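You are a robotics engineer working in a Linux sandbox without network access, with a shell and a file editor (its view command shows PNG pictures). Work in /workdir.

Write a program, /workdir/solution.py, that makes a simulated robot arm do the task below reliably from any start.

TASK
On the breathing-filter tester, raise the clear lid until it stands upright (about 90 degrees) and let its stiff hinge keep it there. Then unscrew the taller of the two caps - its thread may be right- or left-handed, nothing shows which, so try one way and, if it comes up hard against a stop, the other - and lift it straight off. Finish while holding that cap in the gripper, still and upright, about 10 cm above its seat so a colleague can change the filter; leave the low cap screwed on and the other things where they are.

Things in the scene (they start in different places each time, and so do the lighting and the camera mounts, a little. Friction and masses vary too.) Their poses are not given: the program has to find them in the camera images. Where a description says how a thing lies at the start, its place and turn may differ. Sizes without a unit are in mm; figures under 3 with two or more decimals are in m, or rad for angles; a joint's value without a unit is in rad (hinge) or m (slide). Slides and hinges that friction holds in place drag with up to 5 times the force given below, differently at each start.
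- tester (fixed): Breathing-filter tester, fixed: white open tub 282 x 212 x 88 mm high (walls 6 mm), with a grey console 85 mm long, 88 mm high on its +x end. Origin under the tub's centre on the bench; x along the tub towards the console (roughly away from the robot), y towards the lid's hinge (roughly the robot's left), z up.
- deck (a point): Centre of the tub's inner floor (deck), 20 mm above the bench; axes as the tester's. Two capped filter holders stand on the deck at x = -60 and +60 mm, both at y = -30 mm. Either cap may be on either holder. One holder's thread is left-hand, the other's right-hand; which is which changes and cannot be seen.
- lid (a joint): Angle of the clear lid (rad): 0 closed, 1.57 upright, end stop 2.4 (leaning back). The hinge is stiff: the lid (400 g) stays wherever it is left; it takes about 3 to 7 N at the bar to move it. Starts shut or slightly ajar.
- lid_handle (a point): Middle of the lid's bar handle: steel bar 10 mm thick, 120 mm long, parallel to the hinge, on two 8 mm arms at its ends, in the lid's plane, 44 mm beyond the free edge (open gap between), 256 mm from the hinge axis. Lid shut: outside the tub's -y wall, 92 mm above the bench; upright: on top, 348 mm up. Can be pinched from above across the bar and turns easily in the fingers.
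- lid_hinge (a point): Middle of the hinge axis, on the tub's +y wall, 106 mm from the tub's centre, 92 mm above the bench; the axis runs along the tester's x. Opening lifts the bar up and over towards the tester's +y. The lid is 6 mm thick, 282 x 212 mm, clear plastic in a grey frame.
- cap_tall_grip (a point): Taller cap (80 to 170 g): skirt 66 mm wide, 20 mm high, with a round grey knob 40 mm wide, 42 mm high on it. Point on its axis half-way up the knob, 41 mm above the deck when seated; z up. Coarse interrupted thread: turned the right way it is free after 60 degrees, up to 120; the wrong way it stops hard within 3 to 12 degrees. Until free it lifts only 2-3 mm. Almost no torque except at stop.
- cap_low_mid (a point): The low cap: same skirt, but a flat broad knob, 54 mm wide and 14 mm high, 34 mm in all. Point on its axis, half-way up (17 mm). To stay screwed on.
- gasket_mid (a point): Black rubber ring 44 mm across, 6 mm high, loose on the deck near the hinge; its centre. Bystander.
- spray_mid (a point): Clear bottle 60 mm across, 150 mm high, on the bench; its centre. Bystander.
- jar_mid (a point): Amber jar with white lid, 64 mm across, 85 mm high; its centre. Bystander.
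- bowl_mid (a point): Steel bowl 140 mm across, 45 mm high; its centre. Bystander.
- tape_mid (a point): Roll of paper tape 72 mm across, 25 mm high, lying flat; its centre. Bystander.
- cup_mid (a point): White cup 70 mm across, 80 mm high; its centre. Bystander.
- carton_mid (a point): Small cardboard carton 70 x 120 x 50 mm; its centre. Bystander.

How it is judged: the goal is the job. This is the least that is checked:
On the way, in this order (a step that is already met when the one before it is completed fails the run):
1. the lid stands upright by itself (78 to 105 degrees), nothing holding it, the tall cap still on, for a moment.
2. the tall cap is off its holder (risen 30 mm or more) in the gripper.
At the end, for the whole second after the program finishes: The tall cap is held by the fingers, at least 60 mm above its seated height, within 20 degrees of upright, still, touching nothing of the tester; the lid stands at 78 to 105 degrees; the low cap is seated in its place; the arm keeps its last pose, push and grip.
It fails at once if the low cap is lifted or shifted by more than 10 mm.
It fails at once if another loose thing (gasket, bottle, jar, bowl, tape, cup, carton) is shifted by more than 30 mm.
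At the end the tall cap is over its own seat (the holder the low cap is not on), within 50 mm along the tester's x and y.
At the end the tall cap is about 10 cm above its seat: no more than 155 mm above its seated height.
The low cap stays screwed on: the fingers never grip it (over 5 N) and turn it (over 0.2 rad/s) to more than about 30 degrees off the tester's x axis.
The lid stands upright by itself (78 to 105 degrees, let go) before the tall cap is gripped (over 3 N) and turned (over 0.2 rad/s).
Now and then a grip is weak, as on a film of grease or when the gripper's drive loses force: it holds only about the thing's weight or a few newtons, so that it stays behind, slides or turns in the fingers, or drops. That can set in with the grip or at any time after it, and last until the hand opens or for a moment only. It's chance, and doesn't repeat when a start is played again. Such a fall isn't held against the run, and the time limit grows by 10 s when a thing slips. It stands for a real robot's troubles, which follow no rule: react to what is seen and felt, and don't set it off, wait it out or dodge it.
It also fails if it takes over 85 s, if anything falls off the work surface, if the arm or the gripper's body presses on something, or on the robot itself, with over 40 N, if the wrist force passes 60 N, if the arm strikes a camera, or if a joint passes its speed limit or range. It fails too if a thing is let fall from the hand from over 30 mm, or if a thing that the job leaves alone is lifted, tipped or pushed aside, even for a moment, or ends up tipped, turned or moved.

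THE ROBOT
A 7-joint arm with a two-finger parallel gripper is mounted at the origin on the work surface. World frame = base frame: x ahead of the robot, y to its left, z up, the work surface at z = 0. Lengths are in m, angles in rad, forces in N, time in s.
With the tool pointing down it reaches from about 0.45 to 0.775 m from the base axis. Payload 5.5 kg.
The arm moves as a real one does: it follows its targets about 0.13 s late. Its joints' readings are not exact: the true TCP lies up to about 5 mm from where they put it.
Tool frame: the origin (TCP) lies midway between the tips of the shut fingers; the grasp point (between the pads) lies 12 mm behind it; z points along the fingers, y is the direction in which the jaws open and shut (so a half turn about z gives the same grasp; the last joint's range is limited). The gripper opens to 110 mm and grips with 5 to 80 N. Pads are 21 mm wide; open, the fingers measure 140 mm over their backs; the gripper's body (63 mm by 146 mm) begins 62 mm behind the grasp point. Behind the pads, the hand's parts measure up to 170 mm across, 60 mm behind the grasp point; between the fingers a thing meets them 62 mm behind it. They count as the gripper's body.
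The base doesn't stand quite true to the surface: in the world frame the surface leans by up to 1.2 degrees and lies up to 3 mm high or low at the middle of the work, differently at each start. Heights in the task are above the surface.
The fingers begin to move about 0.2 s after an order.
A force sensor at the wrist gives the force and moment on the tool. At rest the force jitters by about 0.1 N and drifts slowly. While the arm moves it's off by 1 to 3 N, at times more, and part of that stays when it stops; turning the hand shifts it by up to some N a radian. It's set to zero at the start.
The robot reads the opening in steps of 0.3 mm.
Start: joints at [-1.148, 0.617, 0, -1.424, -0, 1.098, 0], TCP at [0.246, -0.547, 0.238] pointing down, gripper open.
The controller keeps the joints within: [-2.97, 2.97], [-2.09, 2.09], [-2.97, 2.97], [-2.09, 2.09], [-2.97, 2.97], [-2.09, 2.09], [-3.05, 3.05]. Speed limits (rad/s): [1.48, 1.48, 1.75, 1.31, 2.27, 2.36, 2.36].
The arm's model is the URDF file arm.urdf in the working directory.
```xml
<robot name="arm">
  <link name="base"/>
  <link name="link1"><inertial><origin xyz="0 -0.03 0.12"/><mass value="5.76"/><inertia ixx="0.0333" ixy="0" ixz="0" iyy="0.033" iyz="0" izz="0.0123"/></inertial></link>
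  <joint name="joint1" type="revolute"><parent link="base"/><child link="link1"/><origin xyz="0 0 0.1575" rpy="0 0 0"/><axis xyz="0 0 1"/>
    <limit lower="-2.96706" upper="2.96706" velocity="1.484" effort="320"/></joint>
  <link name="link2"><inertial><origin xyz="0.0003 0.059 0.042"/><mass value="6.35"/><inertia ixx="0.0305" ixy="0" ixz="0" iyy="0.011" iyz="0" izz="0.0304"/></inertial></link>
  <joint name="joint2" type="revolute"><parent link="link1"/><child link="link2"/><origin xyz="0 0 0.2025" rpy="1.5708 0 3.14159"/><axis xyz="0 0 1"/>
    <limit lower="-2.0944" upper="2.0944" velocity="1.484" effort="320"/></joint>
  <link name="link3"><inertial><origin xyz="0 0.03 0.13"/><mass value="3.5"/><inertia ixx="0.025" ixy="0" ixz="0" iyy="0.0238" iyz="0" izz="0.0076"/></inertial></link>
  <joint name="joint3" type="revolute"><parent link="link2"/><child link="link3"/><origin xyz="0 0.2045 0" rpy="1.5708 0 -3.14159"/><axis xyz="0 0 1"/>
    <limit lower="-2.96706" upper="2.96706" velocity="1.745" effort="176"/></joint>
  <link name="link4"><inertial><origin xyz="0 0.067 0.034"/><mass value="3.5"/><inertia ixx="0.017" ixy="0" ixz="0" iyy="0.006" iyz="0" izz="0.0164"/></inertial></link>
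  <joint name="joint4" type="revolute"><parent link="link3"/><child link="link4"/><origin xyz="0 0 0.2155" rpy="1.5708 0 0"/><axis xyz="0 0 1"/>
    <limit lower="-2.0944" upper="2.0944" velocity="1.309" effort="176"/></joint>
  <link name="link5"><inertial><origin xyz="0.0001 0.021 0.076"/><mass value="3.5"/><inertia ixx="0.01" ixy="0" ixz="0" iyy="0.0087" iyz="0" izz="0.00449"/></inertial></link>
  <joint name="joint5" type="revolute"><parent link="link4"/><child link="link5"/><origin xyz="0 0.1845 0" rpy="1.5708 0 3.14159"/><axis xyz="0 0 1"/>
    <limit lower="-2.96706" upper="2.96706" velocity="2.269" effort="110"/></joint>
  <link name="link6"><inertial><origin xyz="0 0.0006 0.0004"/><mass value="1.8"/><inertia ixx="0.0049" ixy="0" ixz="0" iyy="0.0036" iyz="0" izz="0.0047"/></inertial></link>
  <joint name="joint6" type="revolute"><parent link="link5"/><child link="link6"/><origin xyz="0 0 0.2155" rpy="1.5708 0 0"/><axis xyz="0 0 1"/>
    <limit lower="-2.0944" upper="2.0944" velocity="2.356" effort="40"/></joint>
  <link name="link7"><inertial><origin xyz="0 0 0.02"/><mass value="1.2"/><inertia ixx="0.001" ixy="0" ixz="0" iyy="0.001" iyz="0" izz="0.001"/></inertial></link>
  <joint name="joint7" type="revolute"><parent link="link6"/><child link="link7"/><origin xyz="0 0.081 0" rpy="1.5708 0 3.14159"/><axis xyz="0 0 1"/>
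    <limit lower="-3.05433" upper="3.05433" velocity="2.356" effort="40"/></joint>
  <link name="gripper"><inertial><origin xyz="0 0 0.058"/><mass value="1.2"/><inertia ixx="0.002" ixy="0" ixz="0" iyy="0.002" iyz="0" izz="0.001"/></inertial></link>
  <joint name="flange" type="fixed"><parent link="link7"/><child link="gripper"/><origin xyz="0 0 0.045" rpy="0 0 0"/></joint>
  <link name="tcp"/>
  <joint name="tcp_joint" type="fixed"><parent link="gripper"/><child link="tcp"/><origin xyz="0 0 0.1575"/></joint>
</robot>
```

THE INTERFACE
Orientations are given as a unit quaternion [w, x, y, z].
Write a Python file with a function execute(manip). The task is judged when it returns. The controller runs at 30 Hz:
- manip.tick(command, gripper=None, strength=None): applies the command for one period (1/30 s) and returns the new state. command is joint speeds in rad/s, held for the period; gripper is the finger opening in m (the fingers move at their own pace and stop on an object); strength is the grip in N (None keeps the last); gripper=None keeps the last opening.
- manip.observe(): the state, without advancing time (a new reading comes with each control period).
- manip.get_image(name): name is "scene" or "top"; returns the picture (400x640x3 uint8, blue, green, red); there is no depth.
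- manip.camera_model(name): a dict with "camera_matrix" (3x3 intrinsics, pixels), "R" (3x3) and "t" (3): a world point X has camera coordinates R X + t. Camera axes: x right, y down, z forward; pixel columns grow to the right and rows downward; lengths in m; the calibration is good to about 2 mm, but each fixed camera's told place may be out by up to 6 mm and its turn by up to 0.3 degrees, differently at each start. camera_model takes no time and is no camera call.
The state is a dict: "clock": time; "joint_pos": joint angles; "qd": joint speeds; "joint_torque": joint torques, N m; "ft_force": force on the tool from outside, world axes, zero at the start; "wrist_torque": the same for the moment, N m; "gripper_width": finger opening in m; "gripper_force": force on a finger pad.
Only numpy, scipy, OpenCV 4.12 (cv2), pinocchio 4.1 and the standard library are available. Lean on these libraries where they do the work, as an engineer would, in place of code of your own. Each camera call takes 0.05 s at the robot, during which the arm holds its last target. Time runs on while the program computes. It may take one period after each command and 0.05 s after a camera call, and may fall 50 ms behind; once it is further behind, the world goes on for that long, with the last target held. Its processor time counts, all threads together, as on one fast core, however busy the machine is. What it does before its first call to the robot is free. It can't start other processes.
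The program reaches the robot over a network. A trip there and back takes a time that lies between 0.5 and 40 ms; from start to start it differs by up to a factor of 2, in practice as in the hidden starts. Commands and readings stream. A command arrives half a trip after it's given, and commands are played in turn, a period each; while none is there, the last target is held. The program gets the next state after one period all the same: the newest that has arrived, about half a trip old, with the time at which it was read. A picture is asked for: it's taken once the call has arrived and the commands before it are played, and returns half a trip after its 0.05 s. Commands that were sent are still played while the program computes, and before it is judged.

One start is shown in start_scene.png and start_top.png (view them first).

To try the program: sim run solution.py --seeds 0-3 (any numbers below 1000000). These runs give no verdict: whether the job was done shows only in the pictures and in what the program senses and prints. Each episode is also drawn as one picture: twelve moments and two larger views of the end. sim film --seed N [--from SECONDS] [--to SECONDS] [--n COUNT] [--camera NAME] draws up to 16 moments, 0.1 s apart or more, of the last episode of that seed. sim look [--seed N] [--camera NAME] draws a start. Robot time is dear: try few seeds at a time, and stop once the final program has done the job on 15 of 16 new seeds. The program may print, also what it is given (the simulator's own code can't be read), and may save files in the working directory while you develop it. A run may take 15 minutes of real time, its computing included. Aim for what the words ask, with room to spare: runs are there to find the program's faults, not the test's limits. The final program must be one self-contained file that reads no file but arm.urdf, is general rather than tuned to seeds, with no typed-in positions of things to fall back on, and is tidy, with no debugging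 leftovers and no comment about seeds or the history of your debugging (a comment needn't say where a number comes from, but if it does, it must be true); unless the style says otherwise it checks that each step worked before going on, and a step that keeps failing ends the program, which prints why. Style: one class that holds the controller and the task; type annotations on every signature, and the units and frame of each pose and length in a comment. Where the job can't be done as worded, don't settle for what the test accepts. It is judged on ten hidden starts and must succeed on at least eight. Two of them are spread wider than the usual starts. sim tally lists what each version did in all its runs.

View /workdir/start_scene.png

View /workdir/start_top.png

```bash
cd /workdir; ls -la; sim --help; sim look --help; sim run --help; nproc; python3 -c "import cv2,pinocchio,scipy;print(cv2.__version__)"
```

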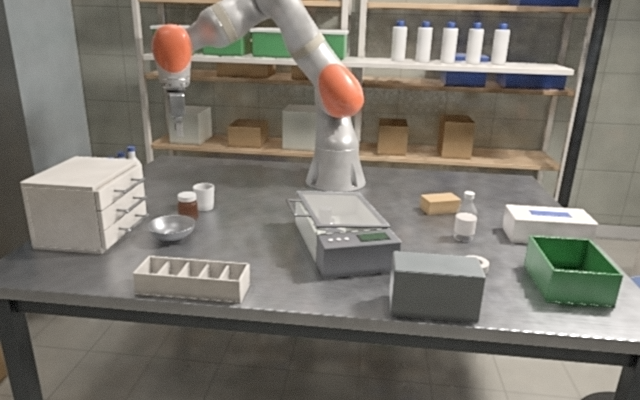

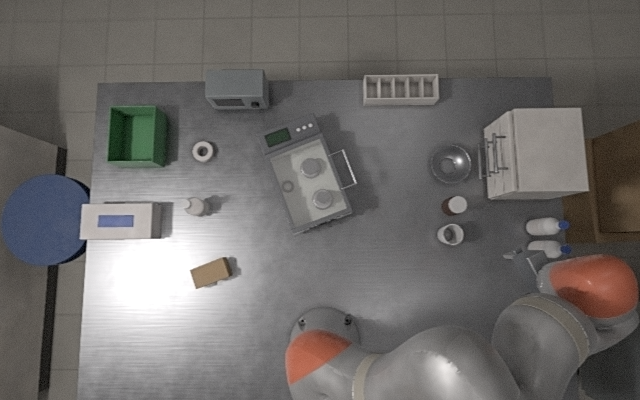

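```text
total 692
drwxr-xr-x  3 agent agent   4096 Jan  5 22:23 .
drwxr-xr-x 23 root  root    4096 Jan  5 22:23 ..
-rw-r--r--  1 agent agent   3287 Jan  1  1970 arm.urdf
drwxr-xr-x  2 agent agent   4096 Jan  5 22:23 pics
-rw-r--r--  1 agent agent 341191 Jan  1  1970 start_scene.png
-rw-r--r--  1 agent agent 344581 Jan  1  1970 start_top.png
usage: sim [-h] {run,look,film,tally} ...

positional arguments:
  {run,look,film,tally}

options:
  -h, --help            show this help message and exit
usage: sim look [-h] [--seed SEED] [--camera CAMERA]

options:
  -h, --help       show this help message and exit
  --seed SEED
  --camera CAMERA
usage: sim run [-h] [--seeds SEEDS] [--film] program

positional arguments:
  program

options:
  -h, --help     show this help message and exit
  --seeds SEEDS
  --film
4
4.12.0
```

```bash
cd /workdir; for s in 0 1 2; do sim look --seed $s; done; sim look --seed 3 --camera top; ls pics; sim film --help; sim tally; python3 -c "
import cv2,glob
for f in glob.glob('pics/*'): print(f,cv2.imread(f).shape)"
```

```text
picture: /workdir/pics/look_1.png
picture: /workdir/pics/look_2.png
picture: /workdir/pics/look_3.png
picture: /workdir/pics/look_4.png
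look_1.png
look_2.png
look_3.png
look_4.png
usage: sim film [-h] [--seed SEED] [--from START] [--to STOP] [--n N]
                [--camera CAMERA]

options:
  -h, --help       show this help message and exit
  --seed SEED
  --from START
  --to STOP
  --n N
  --camera CAMERA
no runs yet
pics/look_4.png (400, 640, 3)
pics/look_3.png (400, 640, 3)
pics/look_1.png (400, 640, 3)
pics/look_2.png (400, 640, 3)
```

```bash
cd /workdir; mkdir -p dev data; cat > dev/cap.py <<'E'
import numpy as np, pickle, os, time
def execute(manip):
    d={}
    for n in ("scene","top"):
        d[n]=[manip.get_image(n) for _ in range(4)]
        d[n+"_m"]=manip.camera_model(n)
    d["s"]=manip.observe()
    name="data/start_%d.pkl"%int(abs(d["top_m"]["t"][0])*1e7)
    pickle.dump(d,open(name,"wb"))
    print(name,d["s"],d["top_m"],d["scene_m"])
E
sim run dev/cap.py --seeds 0-7; ls data pics
```

```text
seed 0: ran (1.71 s)
  peaks (forces smoothed over 0.04 s; joint_speed as a share of its limit): {'wrist_N': 0.04, 'joint_speed': 0.0}
  printed:
    data/start_152202.pkl {'clock': 0.4083, 'joint_pos': array([-1.14798636e+00,  6.17298792e-01, -3.00412545e-05, -1.42442439e+00,
            1.83255722e-08,  1.09825436e+00, -1.29001368e-05]), 'qd': array([-0.00152792,  0.00342014, -0.00077406,  0.00305944, -0.00062441,
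            0.00024094, -0.00062759]), 'joint_torque': array([-2.29043759e-01, -5.97720835e+01, -6.15332188e-01,  2.49641140e+01,
           -6.61783327e-01, -2.94689584e-02,  4.02667139e-03]), 'ft_force': array([-0.27015207, -0.15007694,  0.05929171]), 'wrist_torque': array([-0.00132449, -0.00540043, -0.00327676]), 'gripper_force': 0.0, 'gripper_width': 0.110484} {'camera_matrix': array([[359.74923595,   0.        , 321.95562966],
           [  0.        , 359.74923595, 202.59339082],
           [  0.        ,   0.        ,   1.        ]]), 'R': array([[ 0.01100511, -0.99987844, -0.0110453 ],
           [-0.99082257, -0.0094159 , -0.13484058],
           [ 0.13472019,  0.01242787, -0.99080574]]), 't': array([-0.01522021,  0.4882912 ,  1.21106573])} {'camera_matrix': array([[495.99426155,   0.        , 318.13140689],
           [  0.        , 495.99426155, 192.34374238],
           [  0.        ,   0.        ,   1.        ]]), 'R': array([[-0.07891376,  0.99669687,  0.01918257],
           [ 0.34715673,  0.04551413, -0.93670202],
           [-0.93448105, -0.06725932, -0.34960171]]), 't': array([ 0.04984018, -0.05430308,  2.02944656])}
seed 1: ran (1.71 s)
  peaks (forces smoothed over 0.04 s; joint_speed as a share of its limit): {'wrist_N': 0.03, 'joint_speed': 0.0}
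  printed:
    data/start_282488.pkl {'clock': 0.4083, 'joint_pos': array([-1.14800964e+00,  6.17287338e-01, -3.29153074e-05, -1.42441331e+00,
           -1.30804382e-05,  1.09831488e+00, -1.80496120e-05]), 'qd': array([ 0.00134476, -0.00259632, -0.00181036,  0.00136143,  0.00146426,
            0.00037101,  0.00374493]), 'joint_torque': array([ 9.67486809e-01, -5.99268076e+01, -4.57144183e-02,  2.48494311e+01,
           -5.84560582e-01, -2.16372190e-02, -2.75545318e-02]), 'ft_force': array([-0.00125876,  0.00102441,  0.11532419]), 'wrist_torque': array([ 0.00344287, -0.00240744, -0.00806321]), 'gripper_force': 0.0, 'gripper_width': 0.110484} {'camera_matrix': array([[359.74923595,   0.        , 321.95562966],
           [  0.        , 359.74923595, 202.59339082],
           [  0.        ,   0.        ,   1.        ]]), 'R': array([[ 0.01466828, -0.99952707,  0.02702744],
           [-0.99229596, -0.01787711, -0.1225934 ],
           [ 0.1230186 , -0.02502099, -0.99208889]]), 't': array([-0.0282488 ,  0.49083598,  1.19572134])} {'camera_matrix': array([[495.99426155,   0.        , 318.13140689],
           [  0.        , 495.99426155, 192.34374238],
           [  0.        ,   0.        ,   1.        ]]), 'R': array([[-0.08807577,  0.99594048, -0.01858005],
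           [ 0.35013477,  0.01349104, -0.93660218],
           [-0.93254936, -0.08899748, -0.34990162]]), 't': array([ 0.0626949 , -0.08081287,  2.01599599])}
seed 2: ran (1.71 s)
  peaks (forces smoothed over 0.04 s; joint_speed as a share of its limit): {'wrist_N': 0.03, 'joint_speed': 0.0}
  printed:
    data/start_178437.pkl {'clock': 0.4083, 'joint_pos': array([-1.14801764e+00,  6.17296252e-01,  1.52914684e-05, -1.42439678e+00,
            1.49466583e-05,  1.09831051e+00,  2.27765040e-06]), 'qd': array([ 0.00195132,  0.00121801, -0.00056942,  0.00365086,  0.00018439,
           -0.00146588, -0.00111642]), 'joint_torque': array([-5.03845255e-01, -5.97324028e+01, -7.56122856e-01,  2.49783834e+01,
           -6.44290121e-01, -6.86600481e-02, -6.54293141e-04]), 'ft_force': array([-0.08675199,  0.08815112,  0.0491095 ]), 'wrist_torque': array([-0.00430648,  0.00615346,  0.01442337]), 'gripper_force': 0.0, 'gripper_width': 0.110484} {'camera_matrix': array([[359.74923595,   0.        , 321.95562966],
           [  0.        , 359.74923595, 202.59339082],
           [  0.        ,   0.        ,   1.        ]]), 'R': array([[ 0.00246411, -0.99900492, -0.04453209],
           [-0.99061545,  0.00364706, -0.13662992],
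           [ 0.13665637,  0.04445085, -0.98962071]]), 't': array([0.01784376, 0.48041896, 1.19059569])} {'camera_matrix': array([[495.99426155,   0.        , 318.13140689],
           [  0.        , 495.99426155, 192.34374238],
           [  0.        ,   0.        ,   1.        ]]), 'R': array([[-0.09026481,  0.99541593,  0.0316133 ],
           [ 0.3432257 ,  0.06089075, -0.93727714],
           [-0.93490555, -0.07375264, -0.34714862]]), 't': array([ 0.0365427 , -0.04141348,  2.00206692])}
seed 3: ran (1.71 s)
  peaks (forces smoothed over 0.04 s; joint_speed as a share of its limit): {'wrist_N': 0.03, 'joint_speed': 0.0}
  printed:
    data/start_223168.pkl {'clock': 0.4083, 'joint_pos': array([-1.14799073e+00,  6.17292700e-01,  1.10623272e-05, -1.42437843e+00,
            2.06303464e-05,  1.09831856e+00,  1.38433544e-05]), 'qd': array([ 0.00063266,  0.00013168,  0.00136655, -0.00132027,  0.00119059,
           -0.0011346 ,  0.00040649]), 'joint_torque': array([-1.19930951e+00, -6.02234785e+01, -1.12437361e+00,  2.47492485e+01,
           -7.00312256e-01,  4.60847076e-03,  1.89602960e-02]), 'ft_force': array([-0.00507185, -0.00610759,  0.0225027 ]), 'wrist_torque': array([-0.00662007,  0.01527829, -0.00804647]), 'gripper_force': 0.0, 'gripper_width': 0.110484} {'camera_matrix': array([[359.74923595,   0.        , 321.95562966],
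           [  0.        , 359.74923595, 202.59339082],
           [  0.        ,   0.        ,   1.        ]]), 'R': array([[ 0.01503157, -0.99983545, -0.01015507],
           [-0.99333225, -0.01377125, -0.11446135],
           [ 0.11430266,  0.01180789, -0.9933758 ]]), 't': array([-0.02231681,  0.46435953,  1.22895108])} {'camera_matrix': array([[495.99426155,   0.        , 318.13140689],
           [  0.        , 495.99426155, 192.34374238],
           [  0.        ,   0.        ,   1.        ]]), 'R': array([[-9.87309803e-02,  9.95114023e-01, -5.24488905e-04],
           [ 3.54451572e-01,  3.46746720e-02, -9.34431244e-01],
           [-9.29847448e-01, -9.24432186e-02, -3.56143194e-01]]), 't': array([ 0.06924197, -0.04398194,  2.0142887 ])}
seed 4: ran (1.71 s)
  peaks (forces smoothed over 0.04 s; joint_speed as a share of its limit): {'wrist_N': 0.02, 'joint_speed': 0.0}
  printed:
    data/start_61144.pkl {'clock': 0.4083, 'joint_pos': array([-1.14798818e+00,  6.17303056e-01, -1.00929003e-05, -1.42441527e+00,
           -2.43184966e-06,  1.09829917e+00,  1.91185227e-05]), 'qd': array([-0.00402093,  0.00099598, -0.00061662,  0.00139501, -0.00030212,
            0.00092267, -0.00187869]), 'joint_torque': array([ 7.44087073e-01, -6.00770174e+01, -1.44487541e-01,  2.48272087e+01,
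           -5.94433504e-01,  1.52053086e-03,  1.49803350e-02]), 'ft_force': array([0.14778313, 0.14100439, 0.13645464]), 'wrist_torque': array([0.00089523, 0.00457167, 0.003561  ]), 'gripper_force': 0.0, 'gripper_width': 0.110484} {'camera_matrix': array([[359.74923595,   0.        , 321.95562966],
           [  0.        , 359.74923595, 202.59339082],
           [  0.        ,   0.        ,   1.        ]]), 'R': array([[-2.71714832e-02, -9.99630786e-01,  5.50742217e-05],
           [-9.92057056e-01,  2.69588485e-02, -1.22865857e-01],
           [ 1.22819008e-01, -3.39308434e-03, -9.92423286e-01]]), 't': array([-0.00611443,  0.50544139,  1.22043183])} {'camera_matrix': array([[495.99426155,   0.        , 318.13140689],
           [  0.        , 495.99426155, 192.34374238],
           [  0.        ,   0.        ,   1.        ]]), 'R': array([[-0.09340552,  0.99549891,  0.01604155],
           [ 0.3049485 ,  0.04394286, -0.95135453],
           [-0.94777731, -0.08396992, -0.30768041]]), 't': array([0.05604619, 0.00219065, 2.04159903])}
seed 5: ran (1.71 s)
  peaks (forces smoothed over 0.04 s; joint_speed as a share of its limit): {'wrist_N': 0.04, 'joint_speed': 0.0}
  printed:
    data/start_170611.pkl {'clock': 0.4083, 'joint_pos': array([-1.14800185e+00,  6.17301783e-01, -1.61103413e-05, -1.42439680e+00,
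           -1.34345339e-05,  1.09830249e+00, -1.85301081e-05]), 'qd': array([ 8.29291171e-04, -2.61473276e-03,  8.58383471e-05, -7.51620749e-05,
           -1.31428161e-03, -8.90710221e-04,  3.38662193e-03]), 'joint_torque': array([-3.72990210e-01, -5.95430037e+01, -6.98513165e-01,  2.50492668e+01,
           -6.56297168e-01, -6.89613737e-02, -1.12517388e-02]), 'ft_force': array([ 0.27756948,  0.09149156, -0.09430135]), 'wrist_torque': array([-0.0044142 ,  0.01111908,  0.00233425]), 'gripper_force': 0.0, 'gripper_width': 0.110484} {'camera_matrix': array([[359.74923595,   0.        , 321.95562966],
           [  0.        , 359.74923595, 202.59339082],
           [  0.        ,   0.        ,   1.        ]]), 'R': array([[-0.006896  , -0.99991175, -0.01135516],
           [-0.99210784,  0.00826301, -0.12511501],
           [ 0.1251978 ,  0.01040275, -0.99207726]]), 't': array([-0.01706117,  0.48133226,  1.22493751])} {'camera_matrix': array([[495.99426155,   0.        , 318.13140689],
           [  0.        , 495.99426155, 192.34374238],
           [  0.        ,   0.        ,   1.        ]]), 'R': array([[-0.095928  ,  0.99527299,  0.01514932],
           [ 0.33180167,  0.04632189, -0.94221119],
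           [-0.93845909, -0.08535787, -0.3346768 ]]), 't': array([ 0.06930324, -0.03186019,  2.03975551])}
seed 6: ran (1.71 s)
  peaks (forces smoothed over 0.04 s; joint_speed as a share of its limit): {'wrist_N': 0.03, 'joint_speed': 0.0}
  printed:
    data/start_299285.pkl {'clock': 0.4083, 'joint_pos': array([-1.14801659e+00,  6.17285862e-01, -6.53958441e-06, -1.42439615e+00,
            2.40156343e-06,  1.09830896e+00,  8.34807364e-06]), 'qd': array([-0.00054598,  0.00110166,  0.00144512, -0.00268111, -0.00079221,
           -0.00124204,  0.00225386]), 'joint_torque': array([ 7.02647098e-01, -5.98154015e+01, -1.50368145e-01,  2.49286643e+01,
           -6.11440838e-01, -5.15230121e-02, -4.18966989e-03]), 'ft_force': array([-0.0366862 , -0.05399263,  0.00943185]), 'wrist_torque': array([0.01358157, 0.00368241, 0.0122418 ]), 'gripper_force': 0.0, 'gripper_width': 0.110484} {'camera_matrix': array([[359.74923595,   0.        , 321.95562966],
           [  0.        , 359.74923595, 202.59339082],
           [  0.        ,   0.        ,   1.        ]]), 'R': array([[ 0.01852181, -0.99977849,  0.00999557],
           [-0.99002728, -0.01973572, -0.13948647],
           [ 0.13965285, -0.00731235, -0.99017353]]), 't': array([-0.02992852,  0.50362296,  1.18880555])} {'camera_matrix': array([[495.99426155,   0.        , 318.13140689],
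           [  0.        , 495.99426155, 192.34374238],
           [  0.        ,   0.        ,   1.        ]]), 'R': array([[-0.09923713,  0.99486811,  0.0197342 ],
           [ 0.33490632,  0.05206852, -0.94081169],
           [-0.93701107, -0.08675434, -0.33835474]]), 't': array([ 0.0572212 , -0.04924276,  2.0364782 ])}
seed 7: ran (1.71 s)
  peaks (forces smoothed over 0.04 s; joint_speed as a share of its limit): {'wrist_N': 0.02, 'joint_speed': 0.0}
  printed:
    data/start_51885.pkl {'clock': 0.4083, 'joint_pos': array([-1.14801185e+00,  6.17312284e-01, -1.70131175e-05, -1.42442132e+00,
           -1.72746976e-05,  1.09828674e+00,  2.39617821e-06]), 'qd': array([ 5.15226657e-04,  4.33405417e-03, -8.92277081e-05,  3.87834422e-04,
            7.99557703e-04, -1.32427975e-03,  2.59288419e-03]), 'joint_torque': array([-8.82819539e-01, -5.97327846e+01, -9.46122396e-01,  2.49520141e+01,
           -6.63026357e-01, -4.15997661e-02, -1.38760793e-02]), 'ft_force': array([0.11065667, 0.06905518, 0.15648651]), 'wrist_torque': array([ 0.00662112,  0.00633677, -0.00858724]), 'gripper_force': 0.0, 'gripper_width': 0.110484} {'camera_matrix': array([[359.74923595,   0.        , 321.95562966],
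           [  0.        , 359.74923595, 202.59339082],
           [  0.        ,   0.        ,   1.        ]]), 'R': array([[ 0.02980936, -0.9991523 , -0.02839159],
           [-0.9864804 , -0.02482831, -0.16198757],
           [ 0.16114534,  0.0328365 , -0.98638428]]), 't': array([-0.00518852,  0.49105118,  1.1896568 ])} {'camera_matrix': array([[495.99426155,   0.        , 318.13140689],
           [  0.        , 495.99426155, 192.34374238],
           [  0.        ,   0.        ,   1.        ]]), 'R': array([[-0.07279366,  0.99730107, -0.0095738 ],
           [ 0.35224969,  0.01672794, -0.93575656],
           [-0.93307087, -0.07148951, -0.35251668]]), 't': array([ 0.05118702, -0.06223221,  1.99616157])}
8 run
data:
start_152202.pkl
start_170611.pkl
start_178437.pkl
start_223168.pkl
start_282488.pkl
start_299285.pkl
start_51885.pkl
start_61144.pkl

pics:
look_1.png
look_2.png
look_3.png
look_4.png
```

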